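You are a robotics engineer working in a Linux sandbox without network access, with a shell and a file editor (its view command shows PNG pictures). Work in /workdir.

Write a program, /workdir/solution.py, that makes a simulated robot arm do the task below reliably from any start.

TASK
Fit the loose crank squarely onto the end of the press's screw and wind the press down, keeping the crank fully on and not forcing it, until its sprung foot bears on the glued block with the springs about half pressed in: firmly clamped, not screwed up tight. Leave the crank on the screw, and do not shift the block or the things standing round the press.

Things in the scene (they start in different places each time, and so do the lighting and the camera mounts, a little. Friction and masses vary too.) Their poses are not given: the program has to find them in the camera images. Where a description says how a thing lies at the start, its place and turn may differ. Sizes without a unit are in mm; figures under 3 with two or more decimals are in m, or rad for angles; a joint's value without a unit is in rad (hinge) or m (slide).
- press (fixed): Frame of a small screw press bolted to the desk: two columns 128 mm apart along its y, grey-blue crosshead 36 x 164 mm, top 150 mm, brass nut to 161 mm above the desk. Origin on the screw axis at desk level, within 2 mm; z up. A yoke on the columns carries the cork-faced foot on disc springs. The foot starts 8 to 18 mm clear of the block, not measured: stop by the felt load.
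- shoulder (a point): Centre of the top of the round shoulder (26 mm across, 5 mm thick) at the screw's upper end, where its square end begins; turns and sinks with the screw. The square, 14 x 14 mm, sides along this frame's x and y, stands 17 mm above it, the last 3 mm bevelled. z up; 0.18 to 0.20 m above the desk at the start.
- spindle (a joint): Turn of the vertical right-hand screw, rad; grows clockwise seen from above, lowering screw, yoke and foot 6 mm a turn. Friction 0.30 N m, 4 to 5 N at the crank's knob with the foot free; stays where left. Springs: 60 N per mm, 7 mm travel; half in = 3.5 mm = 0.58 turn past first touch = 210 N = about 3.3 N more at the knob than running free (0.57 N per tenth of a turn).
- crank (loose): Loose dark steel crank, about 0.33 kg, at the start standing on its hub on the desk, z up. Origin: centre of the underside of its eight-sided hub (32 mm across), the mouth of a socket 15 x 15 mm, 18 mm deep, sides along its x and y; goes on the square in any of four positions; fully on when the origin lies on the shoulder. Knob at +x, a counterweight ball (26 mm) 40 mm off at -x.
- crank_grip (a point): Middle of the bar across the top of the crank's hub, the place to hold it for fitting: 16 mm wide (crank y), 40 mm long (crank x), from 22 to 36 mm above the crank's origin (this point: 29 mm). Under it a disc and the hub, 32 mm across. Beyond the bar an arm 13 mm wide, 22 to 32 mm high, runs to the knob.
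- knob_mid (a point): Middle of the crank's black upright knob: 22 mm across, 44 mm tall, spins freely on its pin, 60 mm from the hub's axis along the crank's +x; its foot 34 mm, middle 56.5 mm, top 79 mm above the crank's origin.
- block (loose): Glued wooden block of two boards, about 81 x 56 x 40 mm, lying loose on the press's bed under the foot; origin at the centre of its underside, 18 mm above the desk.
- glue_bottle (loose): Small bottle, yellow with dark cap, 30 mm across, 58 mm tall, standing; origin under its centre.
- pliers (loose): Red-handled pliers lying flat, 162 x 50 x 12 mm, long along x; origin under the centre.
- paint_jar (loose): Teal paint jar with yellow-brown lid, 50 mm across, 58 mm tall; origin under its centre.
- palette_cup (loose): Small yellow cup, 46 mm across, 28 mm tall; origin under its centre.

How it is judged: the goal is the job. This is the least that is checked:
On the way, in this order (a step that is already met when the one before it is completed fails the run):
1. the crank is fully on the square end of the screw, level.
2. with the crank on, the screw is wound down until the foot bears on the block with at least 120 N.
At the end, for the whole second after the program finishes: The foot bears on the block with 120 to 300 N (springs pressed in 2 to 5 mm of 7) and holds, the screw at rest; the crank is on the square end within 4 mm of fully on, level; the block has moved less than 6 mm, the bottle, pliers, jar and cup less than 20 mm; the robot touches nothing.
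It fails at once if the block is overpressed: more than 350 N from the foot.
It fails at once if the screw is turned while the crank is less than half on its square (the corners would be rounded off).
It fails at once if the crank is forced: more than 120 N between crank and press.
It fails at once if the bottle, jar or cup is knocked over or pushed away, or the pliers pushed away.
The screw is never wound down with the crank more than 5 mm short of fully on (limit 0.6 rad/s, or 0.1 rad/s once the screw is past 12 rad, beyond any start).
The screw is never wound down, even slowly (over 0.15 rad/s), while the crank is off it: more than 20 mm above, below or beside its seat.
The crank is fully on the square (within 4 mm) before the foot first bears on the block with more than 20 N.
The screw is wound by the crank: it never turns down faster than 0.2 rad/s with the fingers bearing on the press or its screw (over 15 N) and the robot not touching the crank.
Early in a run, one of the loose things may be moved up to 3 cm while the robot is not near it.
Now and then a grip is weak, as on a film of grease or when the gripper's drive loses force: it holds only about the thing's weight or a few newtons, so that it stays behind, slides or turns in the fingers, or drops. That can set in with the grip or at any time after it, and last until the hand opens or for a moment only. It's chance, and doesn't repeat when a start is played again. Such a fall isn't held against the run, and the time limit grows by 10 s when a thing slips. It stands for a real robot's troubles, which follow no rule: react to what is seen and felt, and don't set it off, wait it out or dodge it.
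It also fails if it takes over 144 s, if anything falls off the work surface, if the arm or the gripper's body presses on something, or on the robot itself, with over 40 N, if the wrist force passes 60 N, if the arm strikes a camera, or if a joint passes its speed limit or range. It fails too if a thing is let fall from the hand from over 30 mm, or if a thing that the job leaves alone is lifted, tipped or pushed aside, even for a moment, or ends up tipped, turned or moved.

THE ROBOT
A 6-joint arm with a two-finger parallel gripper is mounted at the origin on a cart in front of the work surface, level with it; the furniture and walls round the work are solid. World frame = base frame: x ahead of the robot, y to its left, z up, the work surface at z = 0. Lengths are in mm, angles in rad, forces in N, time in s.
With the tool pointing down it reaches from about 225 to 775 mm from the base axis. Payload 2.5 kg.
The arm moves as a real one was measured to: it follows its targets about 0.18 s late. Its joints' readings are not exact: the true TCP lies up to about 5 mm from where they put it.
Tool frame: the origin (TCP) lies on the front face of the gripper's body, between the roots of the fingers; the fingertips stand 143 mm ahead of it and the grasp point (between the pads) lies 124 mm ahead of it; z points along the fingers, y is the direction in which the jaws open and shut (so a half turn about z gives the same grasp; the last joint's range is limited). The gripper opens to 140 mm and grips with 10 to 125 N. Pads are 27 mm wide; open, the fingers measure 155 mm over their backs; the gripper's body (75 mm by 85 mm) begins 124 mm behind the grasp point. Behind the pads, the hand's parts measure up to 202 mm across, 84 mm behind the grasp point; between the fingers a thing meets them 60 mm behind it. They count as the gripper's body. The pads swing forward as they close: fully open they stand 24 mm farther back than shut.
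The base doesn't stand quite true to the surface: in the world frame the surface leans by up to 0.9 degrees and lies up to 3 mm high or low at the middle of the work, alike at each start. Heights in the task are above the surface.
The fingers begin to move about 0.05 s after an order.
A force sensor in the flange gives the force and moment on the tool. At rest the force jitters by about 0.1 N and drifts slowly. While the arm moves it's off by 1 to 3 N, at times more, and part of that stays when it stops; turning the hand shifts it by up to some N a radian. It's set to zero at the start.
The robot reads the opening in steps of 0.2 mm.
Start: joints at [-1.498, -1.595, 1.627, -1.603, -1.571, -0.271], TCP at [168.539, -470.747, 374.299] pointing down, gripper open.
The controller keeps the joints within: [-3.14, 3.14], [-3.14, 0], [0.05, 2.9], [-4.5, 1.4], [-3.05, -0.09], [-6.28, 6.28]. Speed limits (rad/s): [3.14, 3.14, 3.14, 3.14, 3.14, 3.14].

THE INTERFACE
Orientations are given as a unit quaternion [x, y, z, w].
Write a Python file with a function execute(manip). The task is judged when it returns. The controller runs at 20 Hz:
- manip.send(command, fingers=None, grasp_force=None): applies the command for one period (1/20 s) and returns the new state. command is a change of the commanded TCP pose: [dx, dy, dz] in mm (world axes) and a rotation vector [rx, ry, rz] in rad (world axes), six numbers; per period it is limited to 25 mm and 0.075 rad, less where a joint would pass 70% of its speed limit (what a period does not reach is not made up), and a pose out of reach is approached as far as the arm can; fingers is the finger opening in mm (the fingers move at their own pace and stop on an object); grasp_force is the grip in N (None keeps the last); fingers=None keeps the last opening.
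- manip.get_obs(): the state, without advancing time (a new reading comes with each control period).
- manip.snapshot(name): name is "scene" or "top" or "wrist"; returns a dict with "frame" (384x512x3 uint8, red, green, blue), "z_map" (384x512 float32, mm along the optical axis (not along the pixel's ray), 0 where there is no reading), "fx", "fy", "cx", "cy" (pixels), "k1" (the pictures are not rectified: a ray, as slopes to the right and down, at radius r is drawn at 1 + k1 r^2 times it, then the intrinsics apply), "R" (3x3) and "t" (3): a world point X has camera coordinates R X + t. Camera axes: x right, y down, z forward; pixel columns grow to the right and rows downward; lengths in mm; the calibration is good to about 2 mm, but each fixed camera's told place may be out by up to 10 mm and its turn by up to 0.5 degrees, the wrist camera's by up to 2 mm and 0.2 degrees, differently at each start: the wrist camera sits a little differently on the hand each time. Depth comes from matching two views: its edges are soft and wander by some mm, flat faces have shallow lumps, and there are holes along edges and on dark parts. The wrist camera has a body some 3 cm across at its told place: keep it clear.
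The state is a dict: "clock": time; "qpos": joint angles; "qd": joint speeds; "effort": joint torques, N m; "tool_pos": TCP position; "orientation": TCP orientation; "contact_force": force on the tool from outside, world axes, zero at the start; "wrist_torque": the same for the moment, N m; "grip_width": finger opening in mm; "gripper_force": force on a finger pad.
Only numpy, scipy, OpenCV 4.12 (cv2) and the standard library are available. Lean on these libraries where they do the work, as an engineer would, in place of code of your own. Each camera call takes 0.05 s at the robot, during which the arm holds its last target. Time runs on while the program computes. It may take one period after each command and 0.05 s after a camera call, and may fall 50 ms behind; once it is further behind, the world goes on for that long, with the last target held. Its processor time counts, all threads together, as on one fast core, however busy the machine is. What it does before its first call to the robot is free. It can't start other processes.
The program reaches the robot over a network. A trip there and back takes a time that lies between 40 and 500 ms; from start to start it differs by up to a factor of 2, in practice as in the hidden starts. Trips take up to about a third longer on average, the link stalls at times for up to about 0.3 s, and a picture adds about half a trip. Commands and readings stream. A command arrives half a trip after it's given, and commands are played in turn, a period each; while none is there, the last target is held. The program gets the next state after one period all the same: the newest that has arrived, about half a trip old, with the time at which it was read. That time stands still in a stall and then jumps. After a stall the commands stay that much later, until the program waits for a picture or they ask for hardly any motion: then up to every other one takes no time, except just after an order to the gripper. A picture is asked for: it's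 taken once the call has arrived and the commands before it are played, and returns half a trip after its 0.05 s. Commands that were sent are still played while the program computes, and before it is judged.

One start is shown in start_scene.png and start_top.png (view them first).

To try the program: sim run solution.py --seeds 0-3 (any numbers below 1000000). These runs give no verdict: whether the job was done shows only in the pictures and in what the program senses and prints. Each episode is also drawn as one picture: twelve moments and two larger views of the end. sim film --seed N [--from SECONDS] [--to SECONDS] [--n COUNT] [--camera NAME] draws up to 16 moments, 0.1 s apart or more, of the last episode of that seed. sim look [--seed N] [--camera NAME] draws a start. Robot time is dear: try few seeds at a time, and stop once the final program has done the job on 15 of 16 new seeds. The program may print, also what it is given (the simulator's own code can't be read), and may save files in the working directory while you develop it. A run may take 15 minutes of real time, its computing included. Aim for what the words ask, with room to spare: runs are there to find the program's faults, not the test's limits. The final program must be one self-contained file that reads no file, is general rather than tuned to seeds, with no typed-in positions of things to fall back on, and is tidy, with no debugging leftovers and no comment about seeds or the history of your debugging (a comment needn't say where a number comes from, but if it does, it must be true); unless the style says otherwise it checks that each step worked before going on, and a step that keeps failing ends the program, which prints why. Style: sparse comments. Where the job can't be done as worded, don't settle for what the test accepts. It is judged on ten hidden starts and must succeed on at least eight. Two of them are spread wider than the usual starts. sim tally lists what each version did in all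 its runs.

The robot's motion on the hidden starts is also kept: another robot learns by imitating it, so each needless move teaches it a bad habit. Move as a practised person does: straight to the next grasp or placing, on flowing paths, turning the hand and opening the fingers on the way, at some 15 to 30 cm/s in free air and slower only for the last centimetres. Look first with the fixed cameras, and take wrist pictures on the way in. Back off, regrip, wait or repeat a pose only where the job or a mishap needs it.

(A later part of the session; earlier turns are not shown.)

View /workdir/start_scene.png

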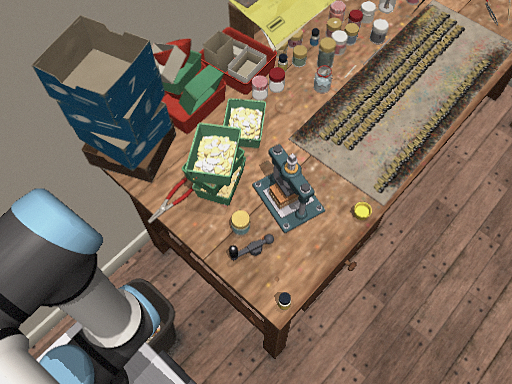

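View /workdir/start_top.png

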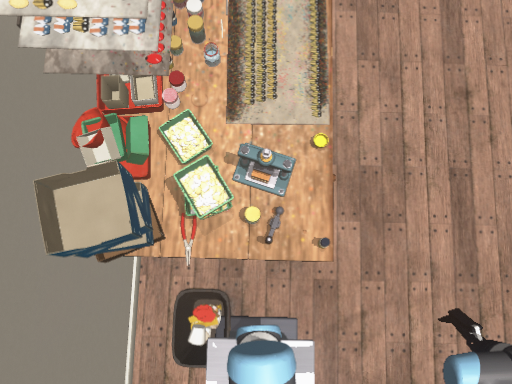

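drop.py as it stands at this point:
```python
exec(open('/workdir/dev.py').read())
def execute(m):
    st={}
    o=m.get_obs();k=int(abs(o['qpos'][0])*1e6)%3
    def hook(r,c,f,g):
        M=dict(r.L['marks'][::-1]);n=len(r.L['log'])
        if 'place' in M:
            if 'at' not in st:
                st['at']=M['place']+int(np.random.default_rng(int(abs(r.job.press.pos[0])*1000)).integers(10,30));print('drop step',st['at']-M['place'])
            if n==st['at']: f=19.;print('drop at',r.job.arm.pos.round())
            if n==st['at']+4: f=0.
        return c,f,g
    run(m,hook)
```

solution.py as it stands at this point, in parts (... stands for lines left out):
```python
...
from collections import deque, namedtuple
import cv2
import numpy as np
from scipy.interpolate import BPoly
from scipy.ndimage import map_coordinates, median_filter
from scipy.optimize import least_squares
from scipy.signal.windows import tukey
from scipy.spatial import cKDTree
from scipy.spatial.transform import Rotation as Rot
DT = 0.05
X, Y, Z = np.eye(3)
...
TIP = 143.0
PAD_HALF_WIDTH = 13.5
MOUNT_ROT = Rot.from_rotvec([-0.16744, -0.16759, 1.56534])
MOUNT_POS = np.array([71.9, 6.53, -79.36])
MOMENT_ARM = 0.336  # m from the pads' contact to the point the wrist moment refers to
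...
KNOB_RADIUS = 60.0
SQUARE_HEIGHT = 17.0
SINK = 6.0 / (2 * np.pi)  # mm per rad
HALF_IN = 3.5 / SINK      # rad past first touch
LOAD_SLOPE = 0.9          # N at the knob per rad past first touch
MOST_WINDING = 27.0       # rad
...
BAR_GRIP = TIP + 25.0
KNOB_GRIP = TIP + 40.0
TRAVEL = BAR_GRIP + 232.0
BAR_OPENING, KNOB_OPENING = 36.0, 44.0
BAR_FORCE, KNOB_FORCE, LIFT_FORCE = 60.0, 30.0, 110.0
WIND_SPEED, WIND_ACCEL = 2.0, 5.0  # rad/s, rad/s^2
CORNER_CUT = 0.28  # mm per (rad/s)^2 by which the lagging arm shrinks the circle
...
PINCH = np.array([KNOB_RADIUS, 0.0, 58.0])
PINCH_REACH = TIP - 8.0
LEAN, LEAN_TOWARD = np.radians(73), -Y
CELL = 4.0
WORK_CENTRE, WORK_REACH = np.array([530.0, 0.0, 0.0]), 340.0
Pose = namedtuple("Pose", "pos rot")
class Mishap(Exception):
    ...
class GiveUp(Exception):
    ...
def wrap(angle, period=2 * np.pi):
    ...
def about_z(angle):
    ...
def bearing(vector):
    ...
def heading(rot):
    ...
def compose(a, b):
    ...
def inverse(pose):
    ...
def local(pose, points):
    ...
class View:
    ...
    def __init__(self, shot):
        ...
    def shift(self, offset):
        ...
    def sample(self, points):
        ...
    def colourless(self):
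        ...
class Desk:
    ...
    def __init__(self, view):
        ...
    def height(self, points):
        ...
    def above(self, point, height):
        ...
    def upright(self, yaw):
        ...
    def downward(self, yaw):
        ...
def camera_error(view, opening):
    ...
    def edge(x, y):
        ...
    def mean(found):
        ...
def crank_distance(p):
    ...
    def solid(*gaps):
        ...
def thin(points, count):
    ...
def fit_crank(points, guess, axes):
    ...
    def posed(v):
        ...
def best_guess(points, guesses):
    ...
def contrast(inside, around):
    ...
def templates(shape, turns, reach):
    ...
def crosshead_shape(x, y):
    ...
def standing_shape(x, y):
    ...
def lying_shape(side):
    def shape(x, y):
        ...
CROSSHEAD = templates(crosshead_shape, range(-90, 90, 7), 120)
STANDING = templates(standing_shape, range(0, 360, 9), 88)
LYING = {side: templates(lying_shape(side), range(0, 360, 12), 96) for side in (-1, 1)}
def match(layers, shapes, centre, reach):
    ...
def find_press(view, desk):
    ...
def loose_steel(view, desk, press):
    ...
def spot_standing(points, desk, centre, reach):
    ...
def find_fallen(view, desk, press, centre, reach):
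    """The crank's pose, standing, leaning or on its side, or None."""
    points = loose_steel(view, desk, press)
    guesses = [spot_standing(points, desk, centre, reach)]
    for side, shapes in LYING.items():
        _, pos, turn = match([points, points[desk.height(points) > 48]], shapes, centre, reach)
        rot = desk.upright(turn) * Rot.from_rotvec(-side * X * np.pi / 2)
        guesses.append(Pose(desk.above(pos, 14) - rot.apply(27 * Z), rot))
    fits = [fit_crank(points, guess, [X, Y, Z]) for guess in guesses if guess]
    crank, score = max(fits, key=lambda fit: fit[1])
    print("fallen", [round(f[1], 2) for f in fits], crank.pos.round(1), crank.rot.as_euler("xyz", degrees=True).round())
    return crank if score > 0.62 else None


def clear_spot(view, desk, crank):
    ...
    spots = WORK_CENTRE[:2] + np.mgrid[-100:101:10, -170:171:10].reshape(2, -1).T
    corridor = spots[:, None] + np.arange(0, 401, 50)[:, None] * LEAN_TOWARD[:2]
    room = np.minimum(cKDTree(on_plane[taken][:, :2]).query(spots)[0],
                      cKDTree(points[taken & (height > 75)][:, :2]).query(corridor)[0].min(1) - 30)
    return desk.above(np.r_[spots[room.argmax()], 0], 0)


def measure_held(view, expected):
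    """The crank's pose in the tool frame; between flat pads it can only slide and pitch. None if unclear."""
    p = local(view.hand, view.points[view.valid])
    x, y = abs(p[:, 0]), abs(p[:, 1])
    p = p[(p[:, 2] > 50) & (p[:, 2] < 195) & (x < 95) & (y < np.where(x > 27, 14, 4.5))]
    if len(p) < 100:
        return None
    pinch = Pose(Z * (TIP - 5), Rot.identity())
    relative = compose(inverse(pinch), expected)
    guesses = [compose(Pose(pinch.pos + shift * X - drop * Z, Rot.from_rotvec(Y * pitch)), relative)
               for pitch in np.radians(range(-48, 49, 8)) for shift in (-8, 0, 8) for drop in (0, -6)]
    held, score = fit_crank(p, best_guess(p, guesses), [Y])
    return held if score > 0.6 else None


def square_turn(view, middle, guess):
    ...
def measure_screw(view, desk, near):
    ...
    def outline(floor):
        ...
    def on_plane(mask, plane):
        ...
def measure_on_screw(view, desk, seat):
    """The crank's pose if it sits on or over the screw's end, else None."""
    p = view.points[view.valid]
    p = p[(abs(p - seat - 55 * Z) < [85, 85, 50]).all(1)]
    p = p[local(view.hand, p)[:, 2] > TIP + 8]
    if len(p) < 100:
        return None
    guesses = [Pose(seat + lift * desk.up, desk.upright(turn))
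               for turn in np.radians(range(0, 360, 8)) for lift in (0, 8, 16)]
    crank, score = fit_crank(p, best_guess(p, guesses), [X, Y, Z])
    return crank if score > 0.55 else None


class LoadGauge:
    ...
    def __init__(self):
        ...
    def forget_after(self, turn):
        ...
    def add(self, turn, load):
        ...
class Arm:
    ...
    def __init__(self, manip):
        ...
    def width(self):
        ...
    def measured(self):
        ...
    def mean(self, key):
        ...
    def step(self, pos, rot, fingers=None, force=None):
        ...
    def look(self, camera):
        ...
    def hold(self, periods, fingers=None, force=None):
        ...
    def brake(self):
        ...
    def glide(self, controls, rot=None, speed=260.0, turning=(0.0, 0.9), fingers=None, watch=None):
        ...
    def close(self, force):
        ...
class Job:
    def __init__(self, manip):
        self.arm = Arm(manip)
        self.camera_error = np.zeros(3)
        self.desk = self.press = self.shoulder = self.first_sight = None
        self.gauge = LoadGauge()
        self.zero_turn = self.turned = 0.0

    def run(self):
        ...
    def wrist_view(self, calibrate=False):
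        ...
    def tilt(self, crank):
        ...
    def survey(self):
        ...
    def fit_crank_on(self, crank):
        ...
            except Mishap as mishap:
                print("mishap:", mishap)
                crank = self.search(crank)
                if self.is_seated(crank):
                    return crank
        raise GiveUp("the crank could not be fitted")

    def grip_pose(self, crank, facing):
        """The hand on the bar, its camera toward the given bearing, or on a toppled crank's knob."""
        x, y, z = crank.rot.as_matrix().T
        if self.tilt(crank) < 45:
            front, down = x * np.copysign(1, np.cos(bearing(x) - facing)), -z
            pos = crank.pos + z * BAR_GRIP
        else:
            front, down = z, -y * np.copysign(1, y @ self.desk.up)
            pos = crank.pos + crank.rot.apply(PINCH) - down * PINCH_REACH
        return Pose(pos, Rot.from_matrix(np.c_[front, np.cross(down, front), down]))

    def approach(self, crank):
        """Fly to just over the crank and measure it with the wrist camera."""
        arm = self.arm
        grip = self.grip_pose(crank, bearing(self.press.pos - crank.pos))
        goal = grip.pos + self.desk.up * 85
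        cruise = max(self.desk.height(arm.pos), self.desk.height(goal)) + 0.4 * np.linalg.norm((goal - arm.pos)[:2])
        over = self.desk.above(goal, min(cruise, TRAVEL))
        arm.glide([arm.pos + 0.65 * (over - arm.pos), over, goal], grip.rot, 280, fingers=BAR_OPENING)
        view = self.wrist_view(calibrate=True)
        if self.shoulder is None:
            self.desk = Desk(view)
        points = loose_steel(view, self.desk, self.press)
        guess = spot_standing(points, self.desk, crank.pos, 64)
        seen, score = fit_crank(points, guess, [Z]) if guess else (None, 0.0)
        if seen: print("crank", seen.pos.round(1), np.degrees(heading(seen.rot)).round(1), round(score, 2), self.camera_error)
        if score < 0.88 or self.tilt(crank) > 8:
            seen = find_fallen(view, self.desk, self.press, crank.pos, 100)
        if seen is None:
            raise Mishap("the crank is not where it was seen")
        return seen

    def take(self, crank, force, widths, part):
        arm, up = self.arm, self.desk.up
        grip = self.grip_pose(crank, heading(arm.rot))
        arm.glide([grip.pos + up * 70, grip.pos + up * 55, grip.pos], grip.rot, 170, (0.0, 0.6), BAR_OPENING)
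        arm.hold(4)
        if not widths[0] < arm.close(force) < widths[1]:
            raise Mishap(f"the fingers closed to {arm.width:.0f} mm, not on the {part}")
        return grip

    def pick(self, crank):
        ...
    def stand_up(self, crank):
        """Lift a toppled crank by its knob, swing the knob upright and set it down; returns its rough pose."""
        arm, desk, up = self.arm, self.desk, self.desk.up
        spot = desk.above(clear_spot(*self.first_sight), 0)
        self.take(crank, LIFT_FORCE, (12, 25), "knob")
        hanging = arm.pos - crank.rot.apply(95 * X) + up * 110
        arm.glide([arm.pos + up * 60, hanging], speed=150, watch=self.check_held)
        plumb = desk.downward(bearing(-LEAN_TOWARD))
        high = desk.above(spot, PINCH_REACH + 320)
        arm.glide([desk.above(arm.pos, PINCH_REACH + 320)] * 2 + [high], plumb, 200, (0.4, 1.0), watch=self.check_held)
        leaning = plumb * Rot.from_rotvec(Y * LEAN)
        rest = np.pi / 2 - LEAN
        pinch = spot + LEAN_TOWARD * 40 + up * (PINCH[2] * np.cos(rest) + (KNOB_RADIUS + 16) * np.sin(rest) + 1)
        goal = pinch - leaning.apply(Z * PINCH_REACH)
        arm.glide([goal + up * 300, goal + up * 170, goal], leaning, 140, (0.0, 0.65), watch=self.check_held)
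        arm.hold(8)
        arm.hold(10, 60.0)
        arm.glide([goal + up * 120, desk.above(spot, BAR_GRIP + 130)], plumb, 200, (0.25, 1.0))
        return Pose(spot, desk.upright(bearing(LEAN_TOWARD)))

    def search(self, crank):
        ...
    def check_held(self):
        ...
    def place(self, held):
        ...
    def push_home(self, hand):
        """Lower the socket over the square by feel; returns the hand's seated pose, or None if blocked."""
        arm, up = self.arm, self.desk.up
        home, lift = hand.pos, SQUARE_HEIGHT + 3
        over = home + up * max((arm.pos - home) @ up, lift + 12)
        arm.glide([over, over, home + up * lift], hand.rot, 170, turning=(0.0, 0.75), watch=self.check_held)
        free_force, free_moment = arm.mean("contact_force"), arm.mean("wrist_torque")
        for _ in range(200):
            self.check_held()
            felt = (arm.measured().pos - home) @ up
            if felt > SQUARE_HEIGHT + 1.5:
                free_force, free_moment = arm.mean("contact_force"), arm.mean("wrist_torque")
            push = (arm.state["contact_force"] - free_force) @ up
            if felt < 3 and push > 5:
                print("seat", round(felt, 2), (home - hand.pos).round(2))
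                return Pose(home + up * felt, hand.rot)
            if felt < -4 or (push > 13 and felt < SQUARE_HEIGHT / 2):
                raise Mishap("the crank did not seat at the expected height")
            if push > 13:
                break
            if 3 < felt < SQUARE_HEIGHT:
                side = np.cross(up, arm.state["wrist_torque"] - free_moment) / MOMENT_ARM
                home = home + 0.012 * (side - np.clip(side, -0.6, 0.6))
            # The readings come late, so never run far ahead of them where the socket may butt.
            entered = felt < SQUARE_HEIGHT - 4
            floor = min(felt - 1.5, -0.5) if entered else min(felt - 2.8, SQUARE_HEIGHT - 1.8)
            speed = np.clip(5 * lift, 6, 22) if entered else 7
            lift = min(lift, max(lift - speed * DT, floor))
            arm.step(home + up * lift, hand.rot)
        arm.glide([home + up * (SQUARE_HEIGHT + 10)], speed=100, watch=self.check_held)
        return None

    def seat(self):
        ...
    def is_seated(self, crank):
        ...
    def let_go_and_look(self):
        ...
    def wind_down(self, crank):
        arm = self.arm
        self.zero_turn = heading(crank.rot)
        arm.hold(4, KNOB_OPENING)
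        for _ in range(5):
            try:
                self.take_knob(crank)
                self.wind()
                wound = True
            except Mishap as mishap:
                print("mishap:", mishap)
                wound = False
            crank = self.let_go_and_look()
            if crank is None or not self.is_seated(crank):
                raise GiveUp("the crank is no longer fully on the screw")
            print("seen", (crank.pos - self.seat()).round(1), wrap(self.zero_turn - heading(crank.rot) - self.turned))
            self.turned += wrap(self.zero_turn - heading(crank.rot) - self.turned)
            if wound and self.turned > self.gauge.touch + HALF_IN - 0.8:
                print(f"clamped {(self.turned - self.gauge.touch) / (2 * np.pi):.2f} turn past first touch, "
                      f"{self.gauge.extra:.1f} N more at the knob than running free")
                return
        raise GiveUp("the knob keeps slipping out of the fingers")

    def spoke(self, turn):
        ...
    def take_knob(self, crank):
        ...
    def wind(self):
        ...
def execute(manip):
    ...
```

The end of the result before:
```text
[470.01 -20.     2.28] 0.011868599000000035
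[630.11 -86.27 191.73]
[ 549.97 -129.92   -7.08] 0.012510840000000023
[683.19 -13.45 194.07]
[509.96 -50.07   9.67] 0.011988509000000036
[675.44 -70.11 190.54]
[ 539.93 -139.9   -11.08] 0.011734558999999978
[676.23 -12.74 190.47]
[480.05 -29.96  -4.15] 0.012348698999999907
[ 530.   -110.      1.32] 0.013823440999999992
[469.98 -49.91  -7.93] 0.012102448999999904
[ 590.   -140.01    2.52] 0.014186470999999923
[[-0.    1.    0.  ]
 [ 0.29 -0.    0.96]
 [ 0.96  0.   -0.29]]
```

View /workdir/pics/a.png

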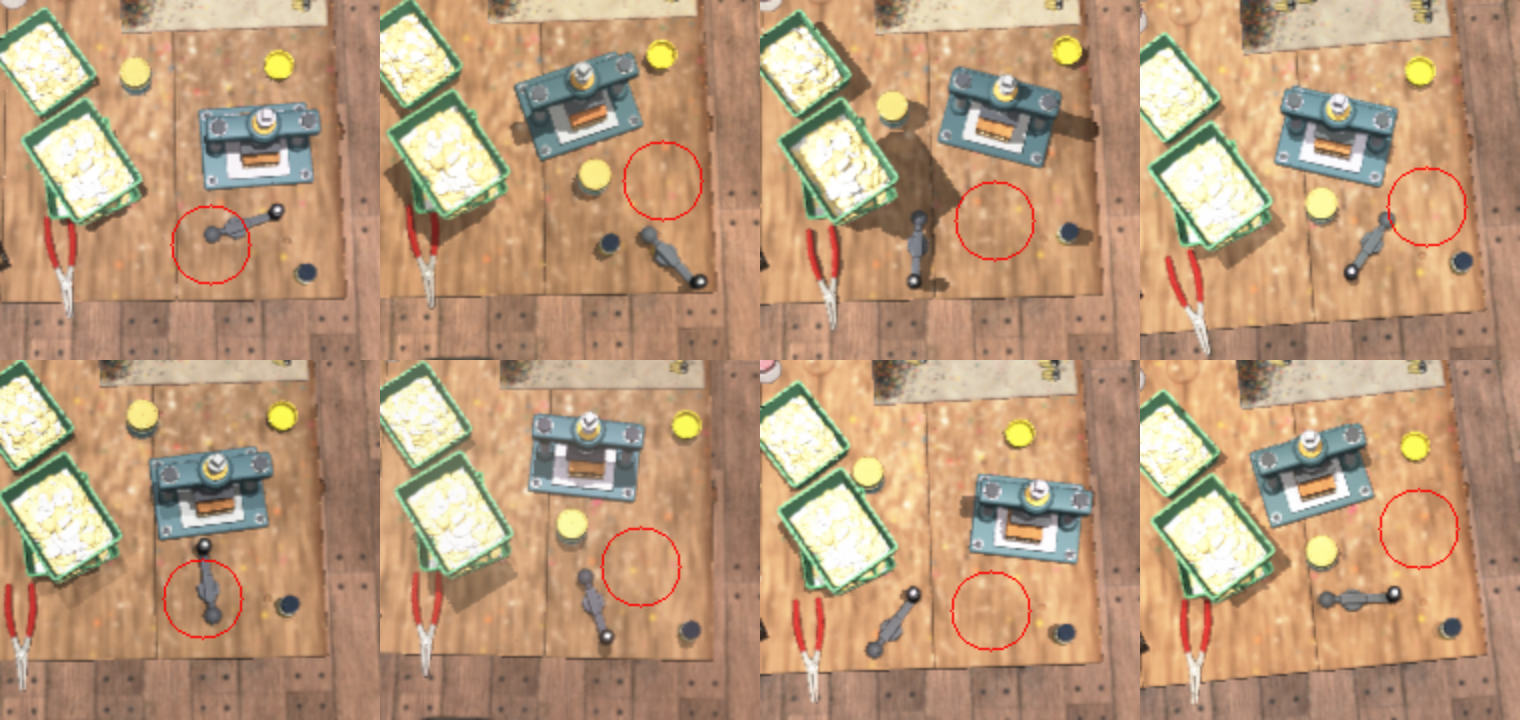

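```bash
cd /workdir; sim run drop.py --seeds 5,6,8
```

```text
seed 5: stopped at 13.07 s: the arm or the gripper's body pressed on something with over 40 N (gripper body on green_top_c2) (13.07 s, 0.55 s of it while the program computed)
  peaks (forces smoothed over 0.04 s; joint_speed as a share of its limit): {'wrist_N': 40.12, 'joint_speed': 0.36}
  printed:
    crank [449.6 108.9  -0.6] -38.3 0.98 [3.45 2.   0.  ]
    drop step 21
    drop at [475.  69. 355.]
    mishap: the crank slipped out of the fingers
    fallen [np.float64(0.59), np.float64(0.5), np.float64(0.95)] [505.5  78.8  19.3] [-99.  -3. -57.]
seed 6: ran (54.1 s, 0.89 s of it while the program computed)
  peaks (forces smoothed over 0.04 s; joint_speed as a share of its limit): {'wrist_N': 10.19, 'joint_speed': 0.39}
  printed:
    crank [ 4.728e+02 -2.930e+01 -2.000e-01] -161.0 0.97 [1.3  1.85 0.  ]
    drop step 29
    drop at [595. -38. 399.]
    mishap: the crank slipped out of the fingers
    fallen [np.float64(0.62), np.float64(0.93), np.float64(0.53)] [411.9 -91.8  18. ] [99. -3. 32.]
    crank [ 390.8 -129.5   -0.9] 24.7 0.0 [1.05 1.8  0.  ]
    fallen [np.float64(0.0), np.float64(0.96), np.float64(0.53)] [411.  -91.4  18.3] [99. -4. 32.]
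    crank [ 5.567e+02 -1.115e+02 -4.000e-01] -121.6 0.96 [1.05 1.85 0.  ]
    held [ -0.   0. 168.] [3.0000e-02 3.2000e-01 1.6877e+02] [ 0.   -0.01 -0.  ] screw [706.4 -15.1 196.2] 34.7 [  2.4   0.9 194.1]
    seat 0.31 [ 0.35 -0.6   0.  ]
    seen [0.8 0.2 0.4] -0.15587794401880473
    clamped 0.57 turn past first touch, 2.9 N more at the knob than running free
    saved 9 [('approach', 0.6), ('pick', 4.1), ('place', 6.0), ('search', 8.6), ('approach', 10.7), ('stand_up', 13.2), ('approach', 27.3), ('pick', 28.6), ('place', 30.5), ('push_home', 32.9), ('wind_down', 37.0), ('take_knob', 37.3), ('wind', 38.3), ('let_go_and_look', 50.4)]
seed 8: ran (39.48 s, 0.65 s of it while the program computed)
  peaks (forces smoothed over 0.04 s; joint_speed as a share of its limit): {'wrist_N': 12.15, 'joint_speed': 0.29}
  printed:
    crank [507.  -16.8  -0. ] -93.5 0.96 [1.2  0.85 0.  ]
    drop step 21
    drop at [537. -25. 358.]
    mishap: the crank slipped out of the fingers
    fallen [np.float64(0.92), np.float64(0.78), np.float64(0.81)] [548.5 -47.3  -0. ] [  -1.    0. -112.]
    crank [ 5.486e+02 -4.680e+01 -3.000e-01] -110.3 0.97 [1.2 0.8 0. ]
    held [ -0.  -0. 168.] [  0.21   0.47 168.89] [ 0.   -0.14  0.  ] screw [697.   23.5 194.2] -5.3 [  5.    7.6 190.6]
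    seat 0.37 [0.76 0.   0.  ]
    seen [-0.5 -1.   0.6] -0.08385002301168143
    clamped 0.55 turn past first touch, 3.0 N more at the knob than running free
    saved 8 [('approach', 0.9), ('pick', 4.8), ('place', 7.1), ('search', 9.7), ('approach', 12.1), ('pick', 14.3), ('place', 16.3), ('push_home', 18.8), ('wind_down', 23.5), ('take_knob', 23.7), ('wind', 24.7), ('let_go_and_look', 35.9)]
seed 5 drawn, picture: /workdir/pics/film_15_5.png
seed 6 drawn, picture: /workdir/pics/film_15_6.png
seed 8 drawn, picture: /workdir/pics/film_15_8.png
3 run
```

```bash
cd /workdir; sim film --seed 6 --from 14 --to 28 --n 16; sim film --seed 5 --from 10 --to 13.1 --n 6
```

```text
picture: /workdir/pics/part_0_6.png
picture: /workdir/pics/part_1_5.png
```

View /workdir/pics/part_0_6.png

View /workdir/pics/film_15_5.png

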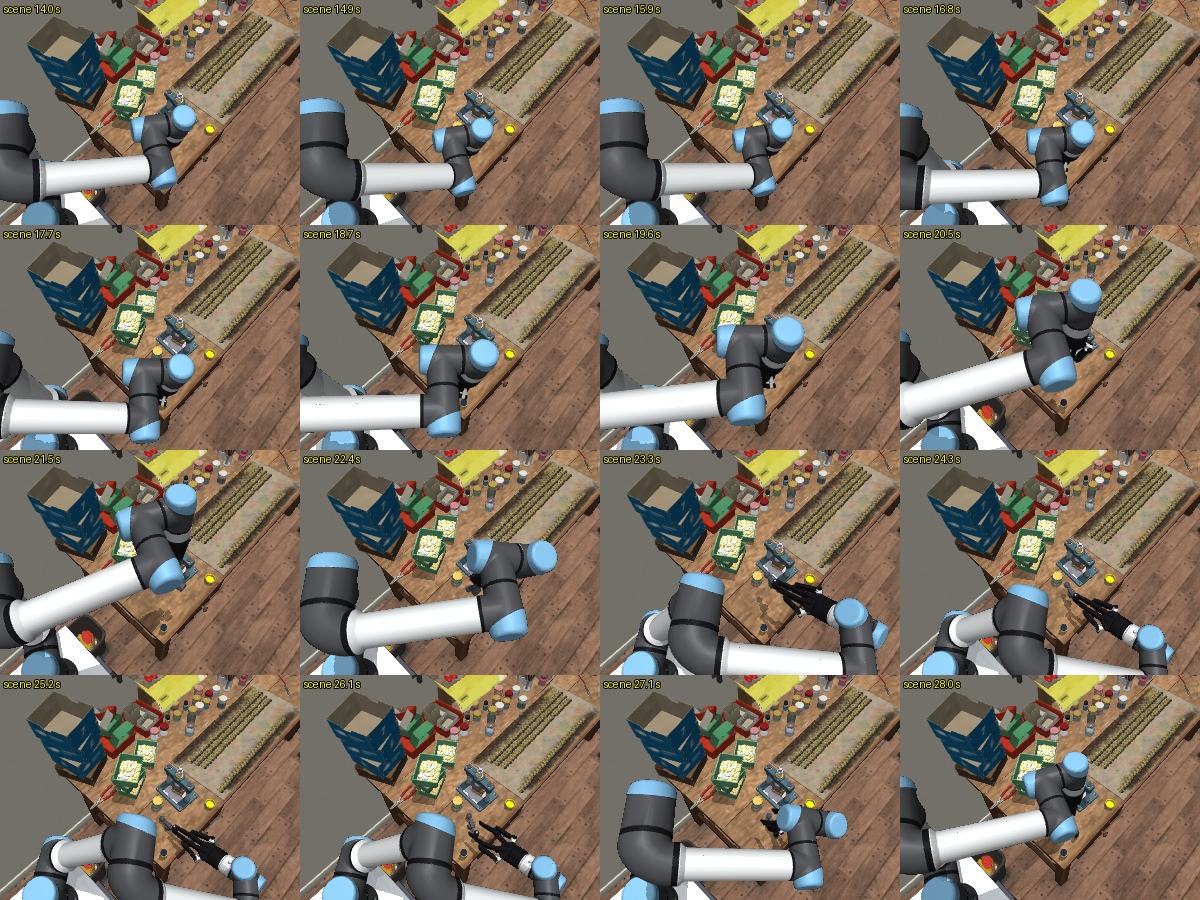

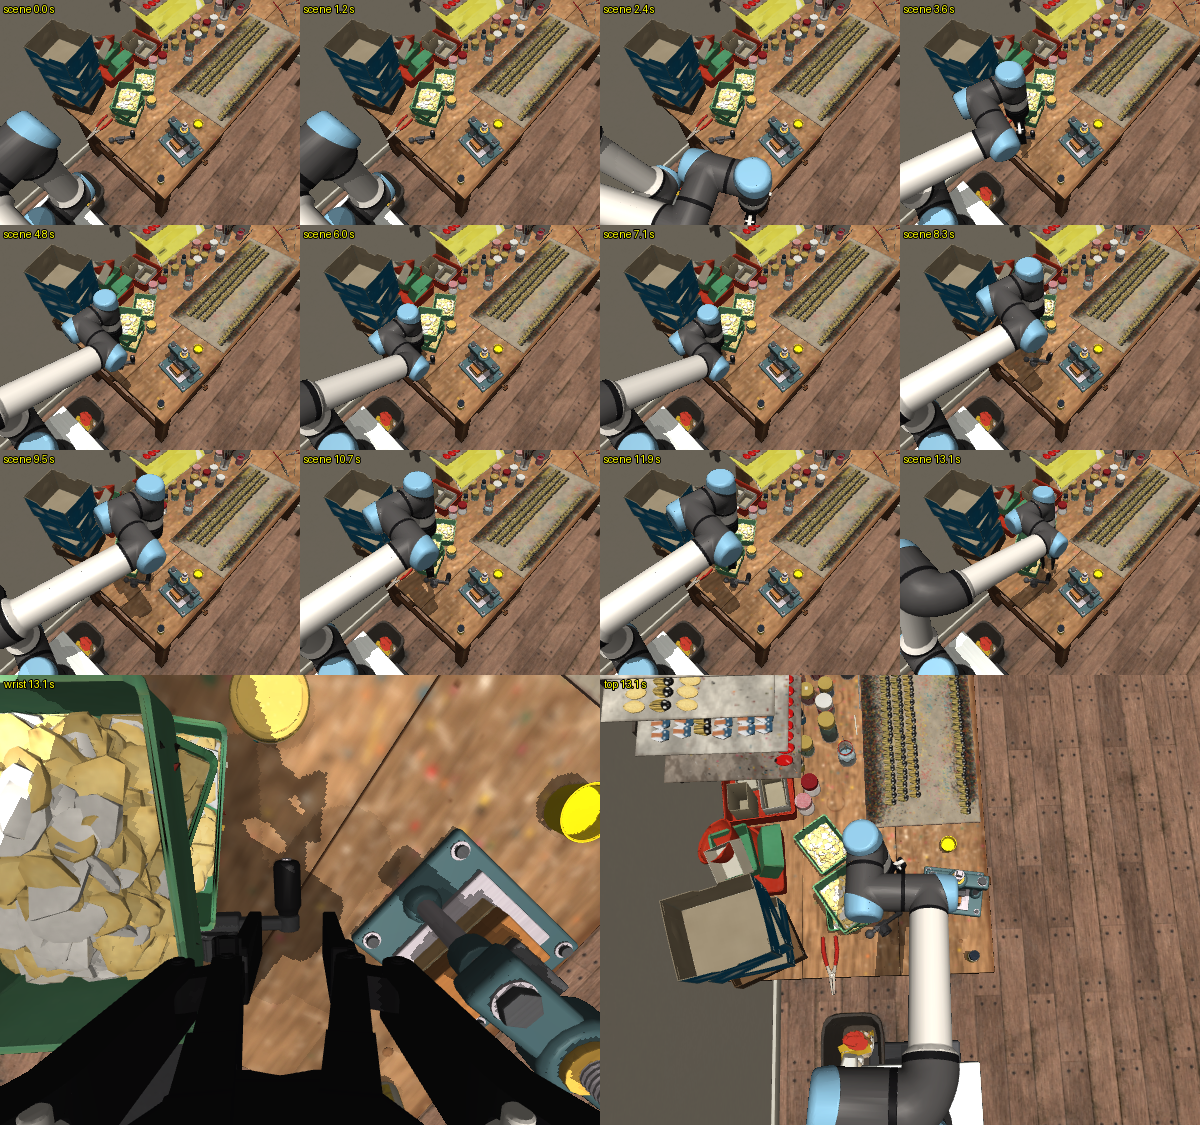

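```bash
cd /workdir; cat > t3.py <<'E'
from solution import *
import pickle,time
np.set_printoptions(precision=0,suppress=True,linewidth=200)
L=pickle.load(open('data/d4.pkl','rb'));V=View(L['pics'][1][1]);p=local(V.hand,V.points[V.valid]);p=p[p[:,2]<146]
for z in range(0,150,10):
    q=p[abs(p[:,2]-z-5)<5]
    if len(q)>30:print(z+5,len(q),np.percentile(q[:,1],[1,99]),np.percentile(q[:,0],[50,97]))
for i in range(10):
    L=pickle.load(open(f'data/d{i}.pkl','rb'));V=View(L['pics'][0][1]);D=Desk(V);pr=find_press(V,D);c=spot_standing(loose_steel(V,D,pr),D,WORK_CENTRE,WORK_REACH)
    q=local(c,V.points[V.valid]);q=q[(q[:,2]>100)&(q[:,2]<300)]
    d=np.hypot(np.maximum(abs(q[:,0])-20,0),np.maximum(abs(q[:,1])-65,0));print(i,c.pos,np.sort(d)[5].round(),q[np.argsort(d)[5]])
E
python3 t3.py; for s in 20 21 22 23 24 25 26 27 28 29 30 31; do sim look --seed $s --camera top; done > looks.txt; python3 - <<'E'
import cv2,numpy as np
f=[l.split()[-1] for l in open('/workdir/looks.txt')];ims=[cv2.resize(cv2.imread(x)[110:290,170:360],None,fx=2,fy=2) for x in f]
cv2.imwrite('/workdir/pics/a.png',np.vstack([np.hstack(ims[i:i+4]) for i in(0,4,8)]))
E
```

View /workdir/pics/a.png

```text
5 4532 [-54.  58.] [13. 19.]
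15 4070 [-54.  58.] [13. 15.]
25 3752 [-53.  56.] [13. 14.]
35 3194 [-53.  55.] [13. 14.]
45 2242 [-53.  55.] [13. 14.]
55 2320 [-52.  54.] [12. 14.]
65 2243 [-50.  52.] [ 9. 15.]
75 1111 [-55.  58.] [14. 20.]
85 472 [-60.  68.] [ 8. 15.]
95 420 [-64.  55.] [10. 15.]
105 600 [-123.   63.] [15. 90.]
115 728 [-129.   36.] [ 80. 101.]
125 774 [-136.   52.] [ 83. 111.]
135 738 [-142.   30.] [ 90. 122.]
145 299 [-150.   75.] [ 91. 129.]
0 [494. -56.   2.] 49.0 [ 54. 100. 135.]
1 [ 434. -128.   -7.] 201.0 [  93. -252.  191.]
2 [478.  72.  10.] 28.0 [-47. -72. 119.]
3 [494. -48. -10.] 90.0 [  55. -148.  101.]
4 [490. -36.  -4.] 87.0 [ 89. 117. 137.]
5 [470. -32.   1.] 96.0 [-110.  -98.  139.]
6 [446. 108.  -6.] 9.0 [ 26.  71. 108.]
7 [486. -24.   3.] 96.0 [-116.   66.  138.]
8 [486. -24.   3.] 96.0 [-116.   66.  138.]
9 [470. -32.   1.] 96.0 [-110.  -98.  139.]
```

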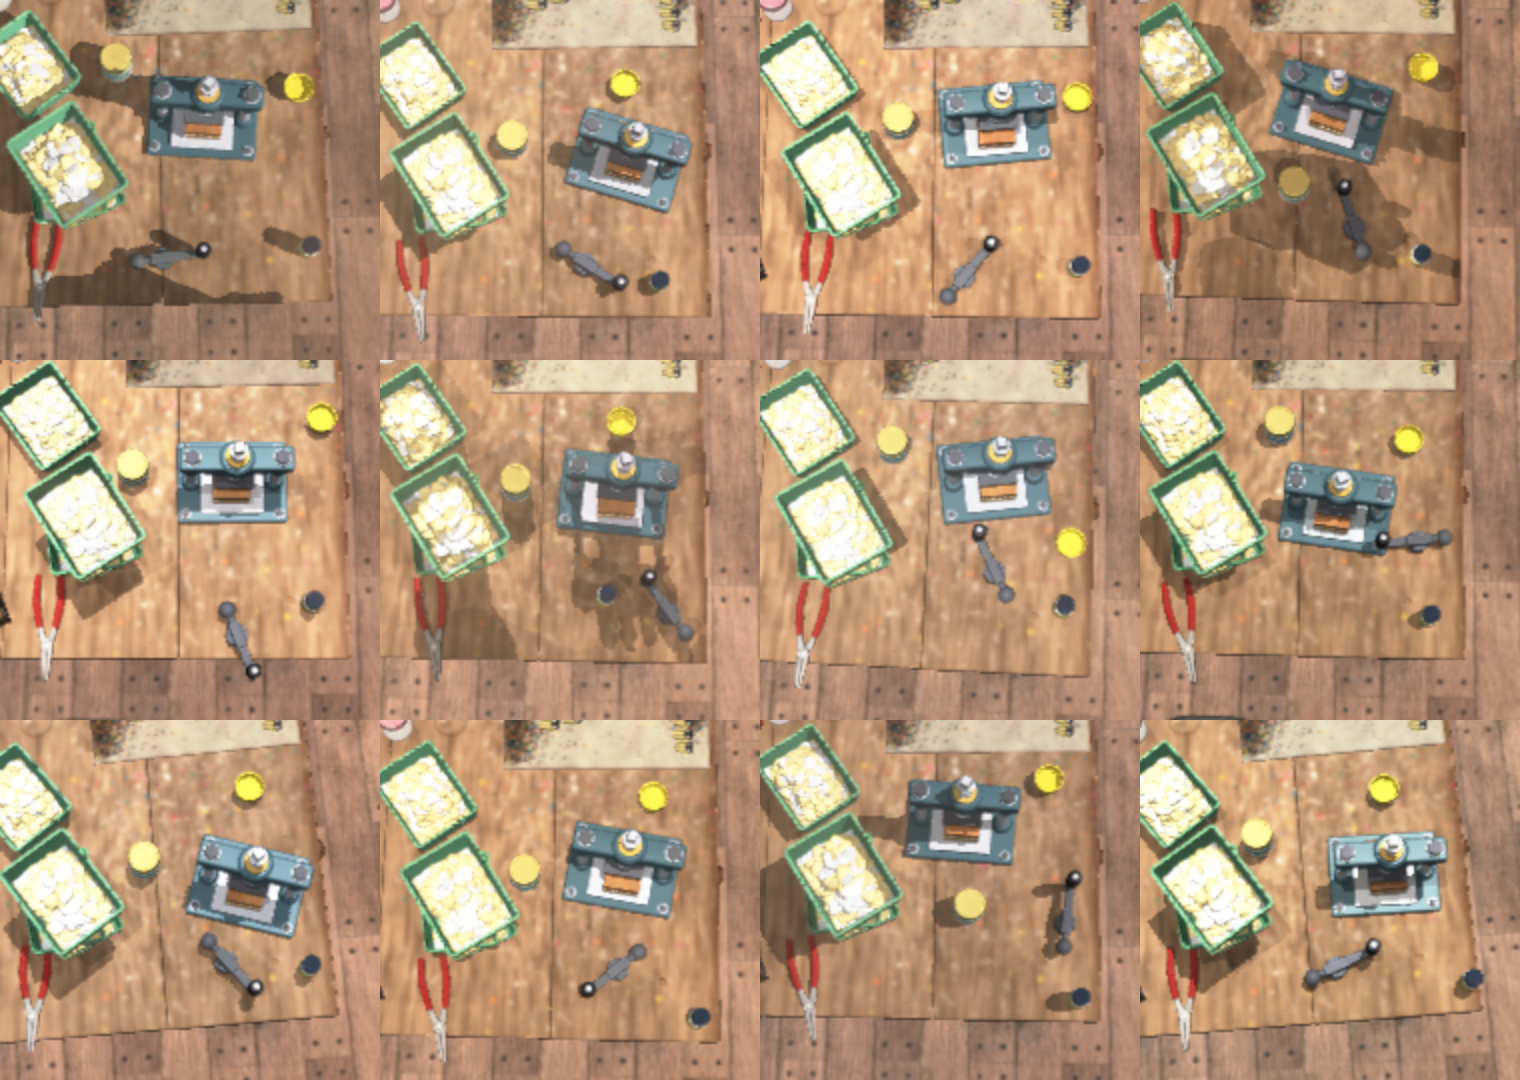

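```bash
cd /workdir; python3 - <<'E'
s=open('solution.py').read()
def rep(a,b,n=1):
    global s
    assert s.count(a)==n,(a,s.count(a))
    s=s.replace(a,b)
def between(a,b,new):
    global s
    i=s.index(a);j=s.index(b,i);s=s[:i]+new+s[j:]
rep('''def measure_held(''','''def clutter(view, desk, crank):
    """Points of whatever stands round the crank."""
    p = view.points[::2, ::2][view.valid[::2, ::2]]
    p = p[(desk.height(p) > 14) & (desk.height(p) < 230) & (np.linalg.norm((p - crank.pos)[:, :2], axis=1) < 220)]
    return p[crank_distance(local(crank, p)) > 12]


def hand_room(hand, points):
    """Side clearance of the nearly shut hand coming down its own axis, allowing for a few stray points."""
    x, y, z = local(hand, points).T
    gaps = np.maximum(abs(x) - np.interp(z, [0, 10], [40, 18]), abs(y) - np.interp(z, [30, 80, 105, TIP], [67, 57, 36, 26]))
    return np.sort(np.r_[gaps[z < TIP], np.full(12, 99.0)])[11]


def measure_held(''')
between("    def grip_pose(","    def approach(",'''    def grip_pose(self, crank, facing):
        """The hand on the bar, its camera toward the given bearing, or on a toppled crank's knob."""
        x, y, z = crank.rot.as_matrix().T

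        def hand(pos, front, down):
            return Pose(pos, Rot.from_matrix(np.c_[front, np.cross(down, front), down]))

        if self.tilt(crank) < 45:
            options = [hand(crank.pos + z * BAR_GRIP, x * np.copysign(1, np.cos(bearing(x) - facing)), -z)]
        else:
            options, pinch = [], crank.pos + crank.rot.apply(PINCH)
            for roll in np.radians([0, 5, -5, 10, -10, 15, -15]):
                down = Rot.from_rotvec(z * roll).apply(-y * np.copysign(1, y @ self.desk.up))
                options.append(hand(pinch - down * (PINCH_REACH + 14 * abs(roll)), z, down))
        grip = max(options, key=lambda option: min(hand_room(option, self.clutter), 10))
        if hand_room(grip, self.clutter) < -2:
            raise GiveUp("the crank has fallen where the hand has no room to grip it")
        return grip

''')
rep("        self.gauge = LoadGauge()\n","        self.clutter = np.empty((0, 3))\n        self.gauge = LoadGauge()\n")
rep("goal = grip.pos + self.desk.up * 85","goal = grip.pos - grip.rot.apply(85 * Z)")
rep('''        arm, up = self.arm, self.desk.up
        grip = self.grip_pose(crank, heading(arm.rot))
        arm.glide([grip.pos + up * 70, grip.pos + up * 55, grip.pos], grip.rot, 170, (0.0, 0.6), BAR_OPENING)
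''','''        arm = self.arm
        grip = self.grip_pose(crank, heading(arm.rot))
        back = -grip.rot.apply(Z)
        arm.glide([grip.pos + back * 70, grip.pos + back * 55, grip.pos], grip.rot, 170, (0.0, 0.6), BAR_OPENING)
''')
rep('''        hanging = arm.pos - crank.rot.apply(95 * X) + up * 110
        arm.glide([arm.pos + up * 60, hanging], speed=150, watch=self.check_held)
''','')
rep('''        arm.glide([desk.above(arm.pos, PINCH_REACH + 320)] * 2 + [high], plumb, 200, (0.4, 1.0), watch=self.check_held)
''','''        lifted = arm.pos - arm.rot.apply(310 * Z)
        arm.glide([lifted, lifted, high], plumb, 150, (0.5, 1.0), watch=self.check_held)
''')
rep('''            if crank:
                return crank
        raise GiveUp("the crank is lost from sight")''','''            if crank:
                self.clutter = clutter(view, desk, crank)
                return crank
        raise GiveUp("the crank is lost from sight")''')
open('solution.py','w').write(s)
E
cat > t4.py <<'E'
from solution import *
import pickle
np.set_printoptions(precision=1,suppress=True,linewidth=200)
for i in(4,5,6,7):
    L=pickle.load(open(f'data/d{i}.pkl','rb'));V=View(L['pics'][0][1]);D=Desk(V);pr=find_press(V,D);D=Desk(View(L['pics'][1][1]));V=View(L['pics'][-3][1])
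    c=find_fallen(V,D,pr,V.hand.pos,260);J=Job.__new__(Job);J.desk=D;J.clutter=clutter(V,D,c)
    try:
        g=J.grip_pose(c,0);print(len(J.clutter),hand_room(g,J.clutter),g.rot.apply(Z)*100,[round(D.height(g.pos+g.rot.apply([a,b,143])),1) for a in(-13.5,13.5) for b in(-25,25)])
    except GiveUp as e:print(e)
E
python3 t4.py
```

```text
fallen [np.float64(0.93), np.float64(0.81), np.float64(0.75)] [495.  -38.2  -1.9] [-2. -1.  7.]
4234 48.17345264485297 [  1.5  -3.5 -99.9] [np.float64(23.6), np.float64(25.6), np.float64(23.8), np.float64(25.8)]
fallen [np.float64(0.62), np.float64(0.94), np.float64(0.53)] [423.1 -92.7  18. ] [100.  -4.  19.]
616 11.293440789399732 [  1.1  17.9 -98.4] [np.float64(9.1), np.float64(5.8), np.float64(4.8), np.float64(1.4)]
fallen [np.float64(0.59), np.float64(0.5), np.float64(0.95)] [508.9  73.6  19. ] [-98.  -3. -56.]
6164 10.045187152494051 [-23.7   9.6 -96.7] [np.float64(16.7), np.float64(6.6), np.float64(12.6), np.float64(2.4)]
fallen [np.float64(0.95), np.float64(0.81), np.float64(0.81)] [550.9 -47.    0.3] [   2.    0. -112.]
4601 37.14060351167713 [  3.6  -0.9 -99.9] [np.float64(24.0), np.float64(25.6), np.float64(24.0), np.float64(25.6)]
```

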